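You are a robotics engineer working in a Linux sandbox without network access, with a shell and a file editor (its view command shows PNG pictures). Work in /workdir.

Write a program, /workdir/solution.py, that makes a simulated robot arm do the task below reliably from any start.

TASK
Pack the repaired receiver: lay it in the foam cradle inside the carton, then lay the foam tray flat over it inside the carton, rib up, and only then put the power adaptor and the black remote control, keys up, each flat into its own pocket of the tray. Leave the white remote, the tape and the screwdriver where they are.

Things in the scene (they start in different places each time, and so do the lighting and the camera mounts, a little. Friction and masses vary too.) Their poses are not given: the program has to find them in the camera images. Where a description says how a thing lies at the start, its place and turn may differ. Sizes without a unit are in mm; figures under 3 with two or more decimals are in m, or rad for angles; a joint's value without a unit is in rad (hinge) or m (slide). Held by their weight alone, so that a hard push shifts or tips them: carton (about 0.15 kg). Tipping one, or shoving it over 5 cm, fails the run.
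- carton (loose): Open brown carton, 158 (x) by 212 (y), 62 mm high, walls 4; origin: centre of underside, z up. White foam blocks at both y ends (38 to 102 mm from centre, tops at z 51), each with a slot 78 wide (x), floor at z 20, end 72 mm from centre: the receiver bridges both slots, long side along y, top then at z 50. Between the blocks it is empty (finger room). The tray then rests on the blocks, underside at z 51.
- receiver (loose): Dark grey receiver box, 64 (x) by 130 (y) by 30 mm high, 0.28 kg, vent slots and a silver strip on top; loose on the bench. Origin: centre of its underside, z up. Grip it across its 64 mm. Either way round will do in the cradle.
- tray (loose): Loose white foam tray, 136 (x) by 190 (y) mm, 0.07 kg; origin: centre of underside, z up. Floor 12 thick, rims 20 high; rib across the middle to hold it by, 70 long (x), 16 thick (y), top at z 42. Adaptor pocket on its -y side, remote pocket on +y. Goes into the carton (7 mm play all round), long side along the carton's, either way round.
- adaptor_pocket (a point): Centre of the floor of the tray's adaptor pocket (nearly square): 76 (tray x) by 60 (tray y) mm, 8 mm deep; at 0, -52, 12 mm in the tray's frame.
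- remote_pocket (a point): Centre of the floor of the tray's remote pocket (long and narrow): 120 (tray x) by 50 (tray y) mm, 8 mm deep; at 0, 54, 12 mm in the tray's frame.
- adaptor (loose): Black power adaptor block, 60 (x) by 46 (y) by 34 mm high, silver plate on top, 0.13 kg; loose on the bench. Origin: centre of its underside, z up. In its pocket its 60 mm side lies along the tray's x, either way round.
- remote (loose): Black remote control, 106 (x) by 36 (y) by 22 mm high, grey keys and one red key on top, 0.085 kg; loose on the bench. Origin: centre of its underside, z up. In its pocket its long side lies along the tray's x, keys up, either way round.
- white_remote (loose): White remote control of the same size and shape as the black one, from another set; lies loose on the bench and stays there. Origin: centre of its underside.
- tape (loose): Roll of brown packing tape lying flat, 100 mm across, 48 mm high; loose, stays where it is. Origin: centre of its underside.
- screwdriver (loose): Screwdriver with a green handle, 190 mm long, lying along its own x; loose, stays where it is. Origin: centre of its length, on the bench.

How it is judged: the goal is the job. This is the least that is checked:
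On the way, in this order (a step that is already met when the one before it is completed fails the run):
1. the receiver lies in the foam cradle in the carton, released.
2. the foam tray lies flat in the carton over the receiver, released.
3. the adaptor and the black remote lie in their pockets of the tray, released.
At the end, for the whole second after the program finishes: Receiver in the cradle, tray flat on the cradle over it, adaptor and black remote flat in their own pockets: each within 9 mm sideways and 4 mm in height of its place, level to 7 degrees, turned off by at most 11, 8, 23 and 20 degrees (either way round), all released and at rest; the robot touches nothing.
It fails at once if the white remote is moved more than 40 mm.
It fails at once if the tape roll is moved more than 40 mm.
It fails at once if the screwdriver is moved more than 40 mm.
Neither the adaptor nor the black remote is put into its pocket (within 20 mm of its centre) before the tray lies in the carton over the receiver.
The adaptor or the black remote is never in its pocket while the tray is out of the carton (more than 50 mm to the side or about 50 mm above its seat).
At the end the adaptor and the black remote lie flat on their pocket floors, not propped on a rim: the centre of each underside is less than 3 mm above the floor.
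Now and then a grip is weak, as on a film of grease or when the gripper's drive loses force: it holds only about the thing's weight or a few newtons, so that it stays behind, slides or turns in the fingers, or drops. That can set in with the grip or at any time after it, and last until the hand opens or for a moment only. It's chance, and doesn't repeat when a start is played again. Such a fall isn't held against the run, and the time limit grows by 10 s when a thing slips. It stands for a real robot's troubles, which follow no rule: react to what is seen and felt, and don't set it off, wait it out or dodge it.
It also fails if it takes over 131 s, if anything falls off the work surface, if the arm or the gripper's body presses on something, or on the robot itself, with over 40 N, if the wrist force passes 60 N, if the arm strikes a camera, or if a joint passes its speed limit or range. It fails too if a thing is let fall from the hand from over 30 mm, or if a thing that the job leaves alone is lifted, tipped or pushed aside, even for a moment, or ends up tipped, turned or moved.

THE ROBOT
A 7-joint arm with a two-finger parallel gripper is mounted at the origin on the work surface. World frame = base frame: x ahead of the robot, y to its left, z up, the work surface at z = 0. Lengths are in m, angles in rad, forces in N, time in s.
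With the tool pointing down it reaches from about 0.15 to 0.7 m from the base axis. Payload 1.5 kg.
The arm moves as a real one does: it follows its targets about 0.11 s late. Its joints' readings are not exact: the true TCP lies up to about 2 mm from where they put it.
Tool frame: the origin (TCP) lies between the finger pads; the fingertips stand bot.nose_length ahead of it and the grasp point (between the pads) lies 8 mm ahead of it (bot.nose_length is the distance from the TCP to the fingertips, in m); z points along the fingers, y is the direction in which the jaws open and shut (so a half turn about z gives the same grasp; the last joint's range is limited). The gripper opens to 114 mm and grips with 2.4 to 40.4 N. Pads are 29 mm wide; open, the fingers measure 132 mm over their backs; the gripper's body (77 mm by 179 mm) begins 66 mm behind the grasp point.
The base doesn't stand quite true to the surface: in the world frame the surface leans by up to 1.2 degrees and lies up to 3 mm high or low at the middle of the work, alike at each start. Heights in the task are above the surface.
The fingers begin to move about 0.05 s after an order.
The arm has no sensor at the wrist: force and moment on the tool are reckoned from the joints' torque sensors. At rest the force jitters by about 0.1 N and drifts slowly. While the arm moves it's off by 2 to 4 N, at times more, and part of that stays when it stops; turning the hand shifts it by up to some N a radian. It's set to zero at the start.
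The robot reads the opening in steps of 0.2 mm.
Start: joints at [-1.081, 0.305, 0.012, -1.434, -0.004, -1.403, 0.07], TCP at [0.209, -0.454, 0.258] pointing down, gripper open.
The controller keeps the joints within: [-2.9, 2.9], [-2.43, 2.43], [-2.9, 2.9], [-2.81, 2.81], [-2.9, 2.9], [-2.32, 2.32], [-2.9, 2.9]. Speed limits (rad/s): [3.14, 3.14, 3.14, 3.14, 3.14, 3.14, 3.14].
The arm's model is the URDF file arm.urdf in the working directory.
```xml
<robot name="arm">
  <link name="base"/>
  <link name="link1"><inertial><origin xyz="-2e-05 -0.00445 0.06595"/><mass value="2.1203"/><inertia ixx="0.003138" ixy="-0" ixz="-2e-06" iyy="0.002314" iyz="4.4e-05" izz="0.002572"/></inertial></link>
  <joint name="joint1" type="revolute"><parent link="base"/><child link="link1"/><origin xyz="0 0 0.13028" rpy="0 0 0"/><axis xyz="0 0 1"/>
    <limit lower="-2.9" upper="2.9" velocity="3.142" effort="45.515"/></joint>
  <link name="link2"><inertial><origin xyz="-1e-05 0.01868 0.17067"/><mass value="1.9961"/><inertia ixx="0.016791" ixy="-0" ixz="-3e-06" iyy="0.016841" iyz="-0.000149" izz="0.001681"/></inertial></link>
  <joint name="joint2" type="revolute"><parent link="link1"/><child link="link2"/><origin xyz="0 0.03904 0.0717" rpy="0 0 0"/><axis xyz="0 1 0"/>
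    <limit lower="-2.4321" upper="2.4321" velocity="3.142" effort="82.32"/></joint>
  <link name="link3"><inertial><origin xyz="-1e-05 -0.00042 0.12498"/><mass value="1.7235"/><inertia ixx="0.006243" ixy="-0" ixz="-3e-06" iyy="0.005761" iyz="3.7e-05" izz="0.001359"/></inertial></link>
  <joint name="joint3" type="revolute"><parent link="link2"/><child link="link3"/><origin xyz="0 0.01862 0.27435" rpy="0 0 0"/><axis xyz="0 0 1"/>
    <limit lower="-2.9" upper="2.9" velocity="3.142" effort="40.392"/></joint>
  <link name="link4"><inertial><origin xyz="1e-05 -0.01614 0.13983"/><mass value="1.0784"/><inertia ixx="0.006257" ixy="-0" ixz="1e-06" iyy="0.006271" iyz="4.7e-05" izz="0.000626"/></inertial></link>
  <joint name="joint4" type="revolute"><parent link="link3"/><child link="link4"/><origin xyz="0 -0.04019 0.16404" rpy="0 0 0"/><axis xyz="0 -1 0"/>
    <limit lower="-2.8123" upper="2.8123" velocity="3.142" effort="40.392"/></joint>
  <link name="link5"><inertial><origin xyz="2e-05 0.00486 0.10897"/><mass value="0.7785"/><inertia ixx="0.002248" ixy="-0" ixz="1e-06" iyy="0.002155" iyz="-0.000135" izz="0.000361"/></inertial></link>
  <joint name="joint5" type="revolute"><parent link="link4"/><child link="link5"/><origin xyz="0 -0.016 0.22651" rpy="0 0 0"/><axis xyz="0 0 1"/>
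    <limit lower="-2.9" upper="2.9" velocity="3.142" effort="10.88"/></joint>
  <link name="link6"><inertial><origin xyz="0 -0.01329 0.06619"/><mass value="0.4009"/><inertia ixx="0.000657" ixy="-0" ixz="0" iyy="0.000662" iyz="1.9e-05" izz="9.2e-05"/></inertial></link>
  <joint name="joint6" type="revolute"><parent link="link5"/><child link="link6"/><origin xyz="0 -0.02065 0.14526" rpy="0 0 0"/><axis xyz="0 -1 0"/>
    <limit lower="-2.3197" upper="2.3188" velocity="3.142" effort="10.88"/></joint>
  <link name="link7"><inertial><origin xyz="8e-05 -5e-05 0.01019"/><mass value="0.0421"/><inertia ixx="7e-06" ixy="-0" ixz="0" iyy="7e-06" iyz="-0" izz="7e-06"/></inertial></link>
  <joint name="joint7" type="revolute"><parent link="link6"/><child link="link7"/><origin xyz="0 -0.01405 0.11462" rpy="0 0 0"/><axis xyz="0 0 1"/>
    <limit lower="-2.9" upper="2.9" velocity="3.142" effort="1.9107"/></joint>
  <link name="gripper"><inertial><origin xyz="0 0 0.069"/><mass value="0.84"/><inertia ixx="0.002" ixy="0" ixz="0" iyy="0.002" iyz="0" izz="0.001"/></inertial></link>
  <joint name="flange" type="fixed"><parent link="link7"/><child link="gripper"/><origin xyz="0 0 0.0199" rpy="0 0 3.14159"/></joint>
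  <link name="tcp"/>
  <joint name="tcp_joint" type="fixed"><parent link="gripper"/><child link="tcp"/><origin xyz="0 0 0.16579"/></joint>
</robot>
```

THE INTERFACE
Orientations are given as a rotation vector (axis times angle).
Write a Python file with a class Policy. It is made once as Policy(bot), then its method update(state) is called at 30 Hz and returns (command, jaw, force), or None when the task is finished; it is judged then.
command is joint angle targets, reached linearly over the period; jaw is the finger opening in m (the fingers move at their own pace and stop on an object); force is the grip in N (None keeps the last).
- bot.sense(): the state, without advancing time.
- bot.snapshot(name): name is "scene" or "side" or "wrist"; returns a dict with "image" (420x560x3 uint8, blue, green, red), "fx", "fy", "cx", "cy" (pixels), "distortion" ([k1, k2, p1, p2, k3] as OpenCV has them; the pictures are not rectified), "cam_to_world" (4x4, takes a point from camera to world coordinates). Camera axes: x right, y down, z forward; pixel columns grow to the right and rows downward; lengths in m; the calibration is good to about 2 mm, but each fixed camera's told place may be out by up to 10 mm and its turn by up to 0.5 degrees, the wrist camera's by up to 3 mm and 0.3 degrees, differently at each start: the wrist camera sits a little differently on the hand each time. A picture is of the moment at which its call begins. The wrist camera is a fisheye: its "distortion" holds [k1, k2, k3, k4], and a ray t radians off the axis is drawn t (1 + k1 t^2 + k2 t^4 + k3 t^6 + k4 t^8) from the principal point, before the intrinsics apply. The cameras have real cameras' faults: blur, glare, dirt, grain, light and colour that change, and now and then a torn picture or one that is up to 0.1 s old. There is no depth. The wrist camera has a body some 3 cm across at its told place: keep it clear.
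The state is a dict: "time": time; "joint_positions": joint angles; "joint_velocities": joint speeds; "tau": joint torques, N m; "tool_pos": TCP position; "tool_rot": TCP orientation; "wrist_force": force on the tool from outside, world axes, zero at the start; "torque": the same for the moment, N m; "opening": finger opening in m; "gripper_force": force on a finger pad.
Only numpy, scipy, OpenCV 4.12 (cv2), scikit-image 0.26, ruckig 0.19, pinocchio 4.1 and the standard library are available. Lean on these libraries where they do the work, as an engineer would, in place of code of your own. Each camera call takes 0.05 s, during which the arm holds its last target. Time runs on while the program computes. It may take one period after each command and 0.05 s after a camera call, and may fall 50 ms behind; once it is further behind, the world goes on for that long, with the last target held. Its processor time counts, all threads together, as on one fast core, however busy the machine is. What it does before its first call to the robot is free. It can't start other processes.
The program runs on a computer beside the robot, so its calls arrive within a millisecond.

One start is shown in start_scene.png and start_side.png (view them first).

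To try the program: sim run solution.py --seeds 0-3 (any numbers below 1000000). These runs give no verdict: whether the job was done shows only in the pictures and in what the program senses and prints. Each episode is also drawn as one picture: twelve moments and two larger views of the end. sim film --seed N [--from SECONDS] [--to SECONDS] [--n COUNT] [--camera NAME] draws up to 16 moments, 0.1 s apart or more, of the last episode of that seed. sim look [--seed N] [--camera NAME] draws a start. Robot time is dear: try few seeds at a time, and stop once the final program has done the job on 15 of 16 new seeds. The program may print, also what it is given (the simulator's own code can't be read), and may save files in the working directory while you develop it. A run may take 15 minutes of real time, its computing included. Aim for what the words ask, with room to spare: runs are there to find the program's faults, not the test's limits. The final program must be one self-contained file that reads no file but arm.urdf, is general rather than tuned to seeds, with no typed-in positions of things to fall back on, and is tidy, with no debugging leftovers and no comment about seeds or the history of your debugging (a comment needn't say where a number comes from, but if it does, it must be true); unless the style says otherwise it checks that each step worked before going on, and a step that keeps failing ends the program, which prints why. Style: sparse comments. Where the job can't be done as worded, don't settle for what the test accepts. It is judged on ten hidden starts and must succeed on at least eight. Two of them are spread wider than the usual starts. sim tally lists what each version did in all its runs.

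View /workdir/start_scene.png

View /workdir/start_side.png

```bash
cd /workdir; ls -la; sim --help; sim run --help; sim look --help; sim film --help; nproc; cat arm.urdf | head -50
```

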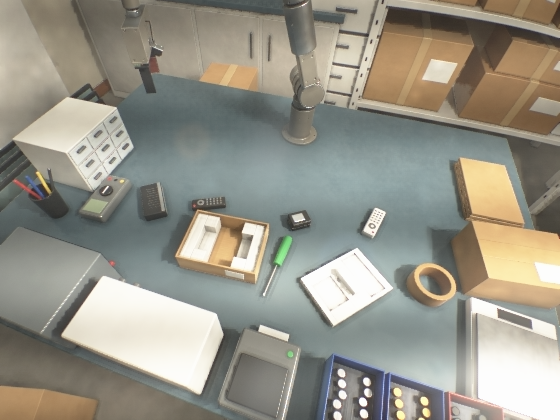

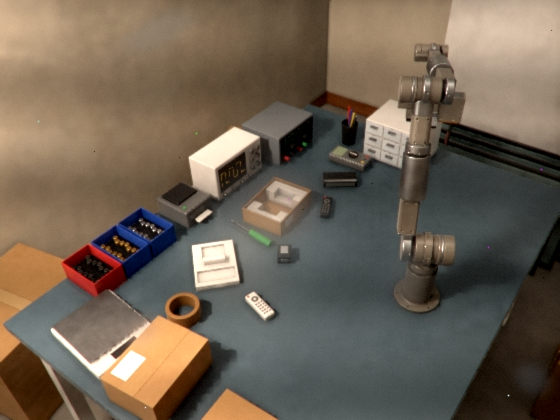

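```text
total 640
drwxr-xr-x  3 agent agent   4096 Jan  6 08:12 .
drwxr-xr-x 23 root  root    4096 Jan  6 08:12 ..
-rw-r--r--  1 agent agent   3461 Jan  1  1970 arm.urdf
drwxr-xr-x  2 agent agent   4096 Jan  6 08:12 pics
-rw-r--r--  1 agent agent 299499 Jan  1  1970 start_scene.png
-rw-r--r--  1 agent agent 334807 Jan  1  1970 start_side.png
usage: sim [-h] {run,look,film,tally} ...

positional arguments:
  {run,look,film,tally}

options:
  -h, --help            show this help message and exit
usage: sim run [-h] [--seeds SEEDS] [--film] program

positional arguments:
  program

options:
  -h, --help     show this help message and exit
  --seeds SEEDS
  --film
usage: sim look [-h] [--seed SEED] [--camera CAMERA]

options:
  -h, --help       show this help message and exit
  --seed SEED
  --camera CAMERA
usage: sim film [-h] [--seed SEED] [--from START] [--to STOP] [--n N]
                [--camera CAMERA]

options:
  -h, --help       show this help message and exit
  --seed SEED
  --from START
  --to STOP
  --n N
  --camera CAMERA
4
<robot name="arm">
  <link name="base"/>
  <link name="link1"><inertial><origin xyz="-2e-05 -0.00445 0.06595"/><mass value="2.1203"/><inertia ixx="0.003138" ixy="-0" ixz="-2e-06" iyy="0.002314" iyz="4.4e-05" izz="0.002572"/></inertial></link>
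  <joint name="joint1" type="revolute"><parent link="base"/><child link="link1"/><origin xyz="0 0 0.13028" rpy="0 0 0"/><axis xyz="0 0 1"/>
    <limit lower="-2.9" upper="2.9" velocity="3.142" effort="45.515"/></joint>
  <link name="link2"><inertial><origin xyz="-1e-05 0.01868 0.17067"/><mass value="1.9961"/><inertia ixx="0.016791" ixy="-0" ixz="-3e-06" iyy="0.016841" iyz="-0.000149" izz="0.001681"/></inertial></link>
  <joint name="joint2" type="revolute"><parent link="link1"/><child link="link2"/><origin xyz="0 0.03904 0.0717" rpy="0 0 0"/><axis xyz="0 1 0"/>
    <limit lower="-2.4321" upper="2.4321" velocity="3.142" effort="82.32"/></joint>
  <link name="link3"><inertial><origin xyz="-1e-05 -0.00042 0.12498"/><mass value="1.7235"/><inertia ixx="0.006243" ixy="-0" ixz="-3e-06" iyy="0.005761" iyz="3.7e-05" izz="0.001359"/></inertial></link>
  <joint name="joint3" type="revolute"><parent link="link2"/><child link="link3"/><origin xyz="0 0.01862 0.27435" rpy="0 0 0"/><axis xyz="0 0 1"/>
    <limit lower="-2.9" upper="2.9" velocity="3.142" effort="40.392"/></joint>
  <link name="link4"><inertial><origin xyz="1e-05 -0.01614 0.13983"/><mass value="1.0784"/><inertia ixx="0.006257" ixy="-0" ixz="1e-06" iyy="0.006271" iyz="4.7e-05" izz="0.000626"/></inertial></link>
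  <joint name="joint4" type="revolute"><parent link="link3"/><child link="link4"/><origin xyz="0 -0.04019 0.16404" rpy="0 0 0"/><axis xyz="0 -1 0"/>
    <limit lower="-2.8123" upper="2.8123" velocity="3.142" effort="40.392"/></joint>
  <link name="link5"><inertial><origin xyz="2e-05 0.00486 0.10897"/><mass value="0.7785"/><inertia ixx="0.002248" ixy="-0" ixz="1e-06" iyy="0.002155" iyz="-0.000135" izz="0.000361"/></inertial></link>
  <joint name="joint5" type="revolute"><parent link="link4"/><child link="link5"/><origin xyz="0 -0.016 0.22651" rpy="0 0 0"/><axis xyz="0 0 1"/>
    <limit lower="-2.9" upper="2.9" velocity="3.142" effort="10.88"/></joint>
  <link name="link6"><inertial><origin xyz="0 -0.01329 0.06619"/><mass value="0.4009"/><inertia ixx="0.000657" ixy="-0" ixz="0" iyy="0.000662" iyz="1.9e-05" izz="9.2e-05"/></inertial></link>
  <joint name="joint6" type="revolute"><parent link="link5"/><child link="link6"/><origin xyz="0 -0.02065 0.14526" rpy="0 0 0"/><axis xyz="0 -1 0"/>
    <limit lower="-2.3197" upper="2.3188" velocity="3.142" effort="10.88"/></joint>
  <link name="link7"><inertial><origin xyz="8e-05 -5e-05 0.01019"/><mass value="0.0421"/><inertia ixx="7e-06" ixy="-0" ixz="0" iyy="7e-06" iyz="-0" izz="7e-06"/></inertial></link>
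  <joint name="joint7" type="revolute"><parent link="link6"/><child link="link7"/><origin xyz="0 -0.01405 0.11462" rpy="0 0 0"/><axis xyz="0 0 1"/>
    <limit lower="-2.9" upper="2.9" velocity="3.142" effort="1.9107"/></joint>
  <link name="gripper"><inertial><origin xyz="0 0 0.069"/><mass value="0.84"/><inertia ixx="0.002" ixy="0" ixz="0" iyy="0.002" iyz="0" izz="0.001"/></inertial></link>
  <joint name="flange" type="fixed"><parent link="link7"/><child link="gripper"/><origin xyz="0 0 0.0199" rpy="0 0 3.14159"/></joint>
  <link name="tcp"/>
  <joint name="tcp_joint" type="fixed"><parent link="gripper"/><child link="tcp"/><origin xyz="0 0 0.16579"/></joint>
</robot>
```

```bash
cd /workdir; for s in 0 1 2 3 4 5 6 7; do sim look --seed $s; done; sim look --seed 0 --camera wrist;  ls -la pics; python3 -c "import cv2,sys;print(cv2.__version__,sys.version)"; python3 -c "import matplotlib"
```

```text
picture: /workdir/pics/look_1.png
picture: /workdir/pics/look_2.png
picture: /workdir/pics/look_3.png
picture: /workdir/pics/look_4.png
picture: /workdir/pics/look_5.png
picture: /workdir/pics/look_6.png
picture: /workdir/pics/look_7.png
picture: /workdir/pics/look_8.png
picture: /workdir/pics/look_9.png
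total 3068
drwxr-xr-x 2 agent agent   4096 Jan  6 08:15 .
drwxr-xr-x 3 agent agent   4096 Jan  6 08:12 ..
-rw-r--r-- 1 agent agent 469546 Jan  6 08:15 look_1.png
-rw-r--r-- 1 agent agent 289509 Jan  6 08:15 look_2.png
-rw-r--r-- 1 agent agent 292488 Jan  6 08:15 look_3.png
-rw-r--r-- 1 agent agent 287751 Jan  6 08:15 look_4.png
-rw-r--r-- 1 agent agent 290040 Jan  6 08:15 look_5.png
-rw-r--r-- 1 agent agent 491093 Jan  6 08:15 look_6.png
-rw-r--r-- 1 agent agent 404208 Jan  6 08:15 look_7.png
-rw-r--r-- 1 agent agent 262130 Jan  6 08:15 look_8.png
-rw-r--r-- 1 agent agent 331836 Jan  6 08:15 look_9.png
4.12.0 3.13.15 (main, Aug  5 2026, 12:25:43) [GCC 15.3.0]
Traceback (most recent call last):
  File "<string>", line 1, in <module>
    import matplotlib
ModuleNotFoundError: No module named 'matplotlib'
```

```bash
cd /workdir; python3 -c "
import cv2,numpy as np
im=[cv2.imread(f'pics/look_{i}.png') for i in range(1,10)]
print([i.shape for i in im])
cv2.imwrite('m.png',np.vstack([np.hstack(im[i:i+3]) for i in (0,3,6)]))"
```

View /workdir/m.png

```text
[(420, 560, 3), (420, 560, 3), (420, 560, 3), (420, 560, 3), (420, 560, 3), (420, 560, 3), (420, 560, 3), (420, 560, 3), (420, 560, 3)]
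```

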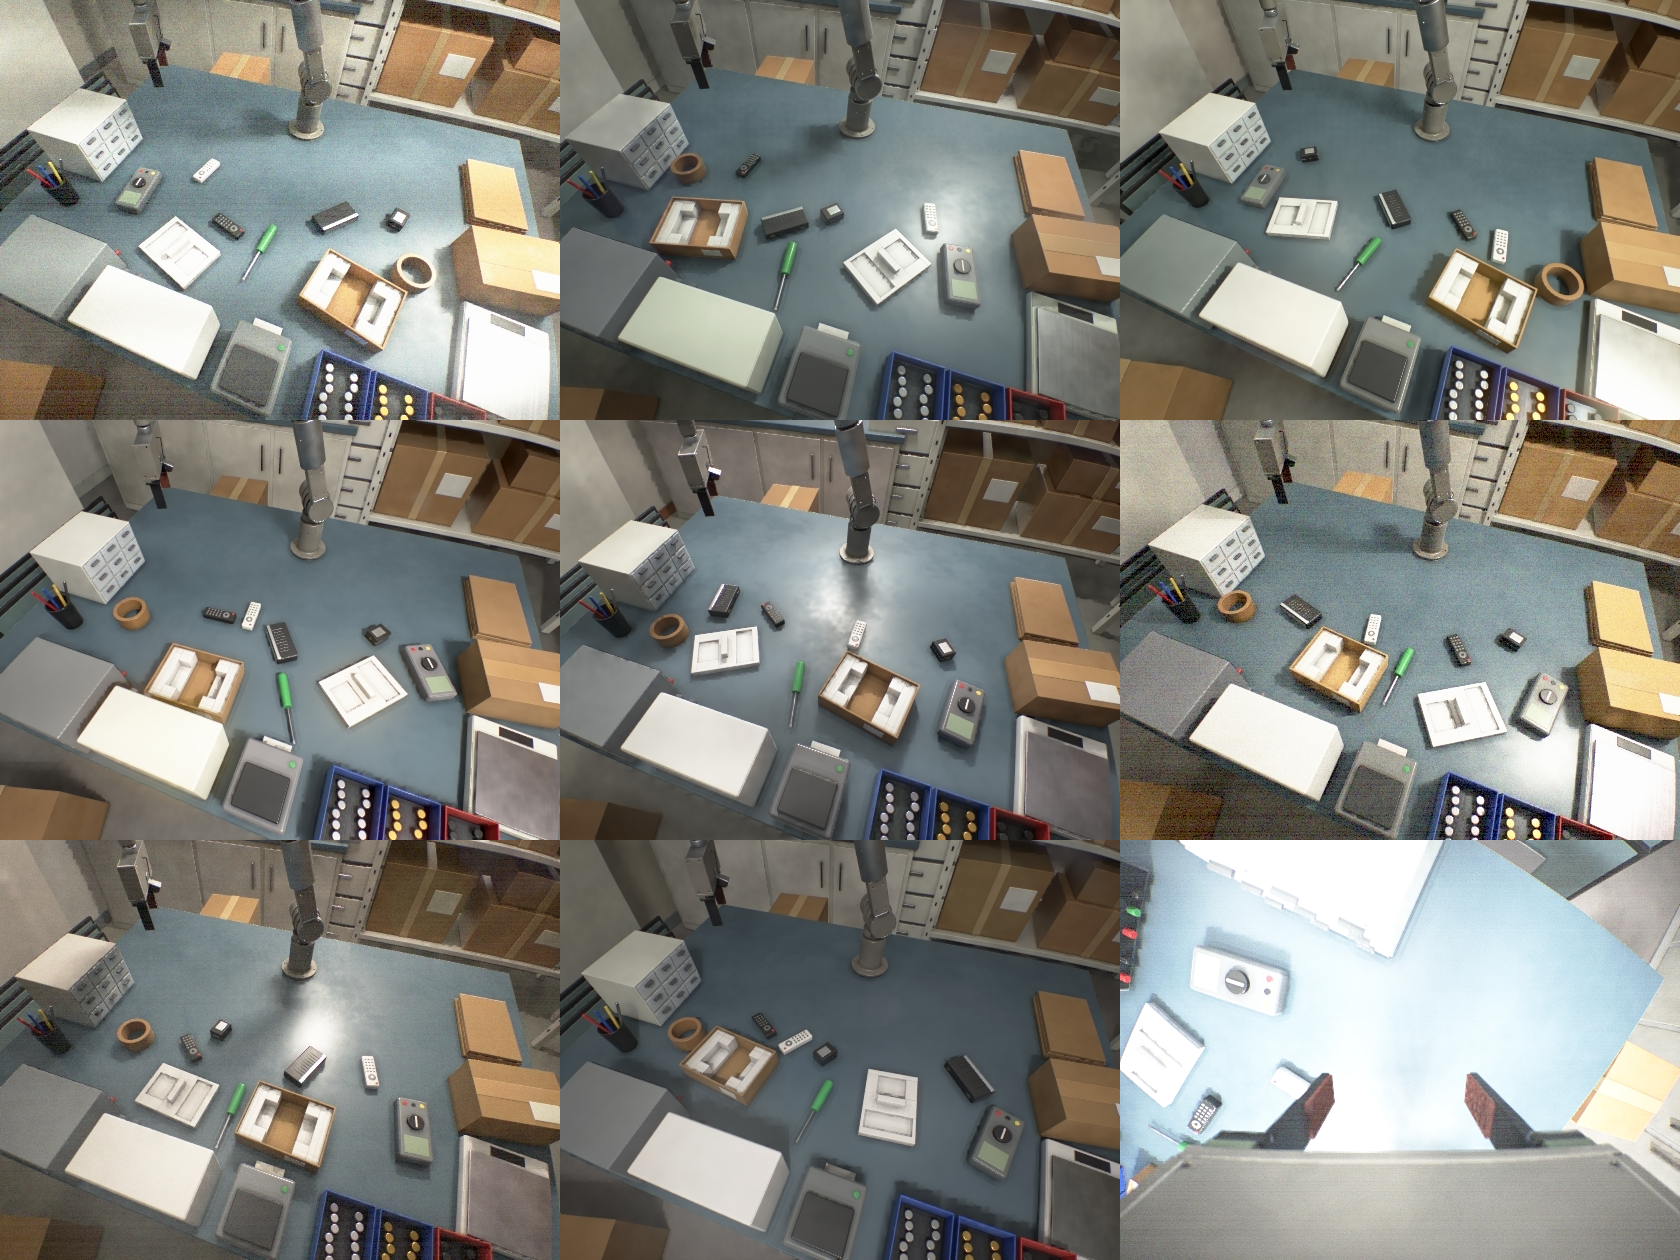

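```bash
cd /workdir; mkdir -p dev data; cat > dev/p0.py <<'E'
import numpy as np, cv2, pickle
from scipy.spatial.transform import Rotation as R
np.set_printoptions(precision=4,suppress=True)
class Policy:
    def __init__(s,bot):
        s.bot=bot
    def update(s,st):
        print(st, s.bot.nose_length, [a for a in dir(s.bot) if a[0]!='_'])
        T=np.eye(4);T[:3,:3]=R.from_rotvec(st['tool_rot']).as_matrix();T[:3,3]=st['tool_pos']
        print(T)
        for n in('scene','side','wrist'):
            d=s.bot.snapshot(n);print(n,{k:v for k,v in d.items() if k!='image'})
        print(np.linalg.inv(T)@d['cam_to_world'])
        return None
E
sim run dev/p0.py --seeds 0-1
```

```text
seed 0: ran (1.45 s)
  peaks (forces smoothed over 0.04 s; joint_speed as a share of its limit): {'wrist_N': 0.74, 'joint_speed': 0.01}
  printed:
    {'time': 0.0, 'joint_positions': array([-1.0799,  0.3094,  0.0145, -1.4387,  0.0007, -1.3999,  0.0697]), 'joint_velocities': array([-0.0027, -0.0071, -0.0029,  0.0031,  0.013 ,  0.0021, -0.0078]), 'tau': array([ -0.2513, -15.2771,  -0.557 ,   8.2981,  -0.3567,  -0.0171,
             0.0404]), 'tool_pos': array([ 0.2118, -0.4522,  0.2533]), 'tool_rot': array([-2.6421,  1.6858,  0.005 ]), 'wrist_force': array([0., 0., 0.]), 'torque': array([-0.0017, -0.0011, -0.0025]), 'gripper_force': 0.0, 'opening': 0.114142} 0.019 ['MotionError', 'nose_length', 'sense', 'snapshot']
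    [[ 0.4213 -0.9069  0.0013  0.2118]
     [-0.9069 -0.4213  0.008  -0.4522]
     [-0.0067 -0.0046 -1.      0.2533]
     [ 0.      0.      0.      1.    ]]
    scene {'fx': 284.3925, 'fy': 282.8, 'cx': 259.99625, 'cy': 215.275, 'distortion': array([ 0.021, -0.033,  0.   ,  0.   ,  0.   ]), 'cam_to_world': array([[-0.3545,  0.7684, -0.5327,  0.9269],
           [ 0.935 ,  0.2992, -0.1907,  0.1524],
           [ 0.0129, -0.5657, -0.8245,  0.7443],
           [ 0.    ,  0.    ,  0.    ,  1.    ]])}
    side {'fx': 529.4333333333334, 'fy': 529.4333333333334, 'cx': 294.20000000000005, 'cy': 221.98333333333332, 'distortion': array([-0.0024,  0.    ,  0.    ,  0.    ,  0.    ]), 'cam_to_world': array([[-0.7973, -0.4027,  0.4496, -0.3386],
           [-0.6035,  0.5239, -0.6011,  1.0731],
           [ 0.0065, -0.7506, -0.6608,  1.2311],
           [ 0.    ,  0.    ,  0.    ,  1.    ]])}
    wrist {'fx': 207.41875000000002, 'fy': 207.9, 'cx': 279.5, 'cy': 209.5, 'distortion': array([0.3497, 0.0012, 0.    , 0.    ]), 'cam_to_world': array([[-0.9067, -0.405 , -0.1182,  0.2457],
           [-0.4218,  0.8671,  0.2649, -0.5269],
           [-0.0047,  0.29  , -0.957 ,  0.3987],
           [ 0.    ,  0.    ,  0.    ,  1.    ]])}
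    [[ 0.0006 -0.9589 -0.2836  0.081 ]
     [ 1.      0.0006  0.      0.    ]
     [ 0.0001 -0.2836  0.9589 -0.1459]
     [ 0.      0.      0.      1.    ]]
seed 1: ran (1.45 s)
  peaks (forces smoothed over 0.04 s; joint_speed as a share of its limit): {'wrist_N': 0.74, 'joint_speed': 0.01}
  printed:
    {'time': 0.0, 'joint_positions': array([-1.0799,  0.3094,  0.0145, -1.4387,  0.0007, -1.3999,  0.0696]), 'joint_velocities': array([-0.0025, -0.0067, -0.0005,  0.0042,  0.0131,  0.0012, -0.0075]), 'tau': array([ -0.246 , -15.2374,  -0.5379,   8.3454,  -0.3213,  -0.0018,
             0.0398]), 'tool_pos': array([ 0.2118, -0.4522,  0.2533]), 'tool_rot': array([-2.6421,  1.6858,  0.005 ]), 'wrist_force': array([0., 0., 0.]), 'torque': array([ 0.0025, -0.0057,  0.0017]), 'gripper_force': 0.0, 'opening': 0.114142} 0.019 ['MotionError', 'nose_length', 'sense', 'snapshot']
    [[ 0.4214 -0.9069  0.0013  0.2118]
     [-0.9069 -0.4213  0.008  -0.4522]
     [-0.0067 -0.0046 -1.      0.2533]
     [ 0.      0.      0.      1.    ]]
    scene {'fx': 284.3925, 'fy': 282.8, 'cx': 259.99625, 'cy': 215.275, 'distortion': array([ 0.021, -0.033,  0.   ,  0.   ,  0.   ]), 'cam_to_world': array([[-0.2973,  0.7788, -0.5524,  0.9317],
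           [ 0.9547,  0.2492, -0.1624,  0.1324],
           [ 0.0112, -0.5756, -0.8176,  0.702 ],
           [ 0.    ,  0.    ,  0.    ,  1.    ]])}
    side {'fx': 529.4333333333334, 'fy': 529.4333333333334, 'cx': 294.20000000000005, 'cy': 221.98333333333332, 'distortion': array([-0.0024,  0.    ,  0.    ,  0.    ,  0.    ]), 'cam_to_world': array([[-0.8156, -0.3683,  0.4462, -0.339 ],
           [-0.5781,  0.55  , -0.6028,  1.0869],
           [-0.0234, -0.7496, -0.6615,  1.2461],
           [ 0.    ,  0.    ,  0.    ,  1.    ]])}
    wrist {'fx': 207.41875000000002, 'fy': 207.9, 'cx': 279.5, 'cy': 209.5, 'distortion': array([0.3497, 0.0012, 0.    , 0.    ]), 'cam_to_world': array([[-0.9067, -0.405 , -0.1182,  0.2457],
           [-0.4218,  0.8671,  0.2649, -0.5269],
           [-0.0047,  0.29  , -0.957 ,  0.3987],
           [ 0.    ,  0.    ,  0.    ,  1.    ]])}
    [[ 0.0005 -0.9589 -0.2836  0.081 ]
     [ 1.      0.0006  0.      0.    ]
     [ 0.0001 -0.2836  0.9589 -0.1459]
     [ 0.      0.      0.      1.    ]]
2 run
```

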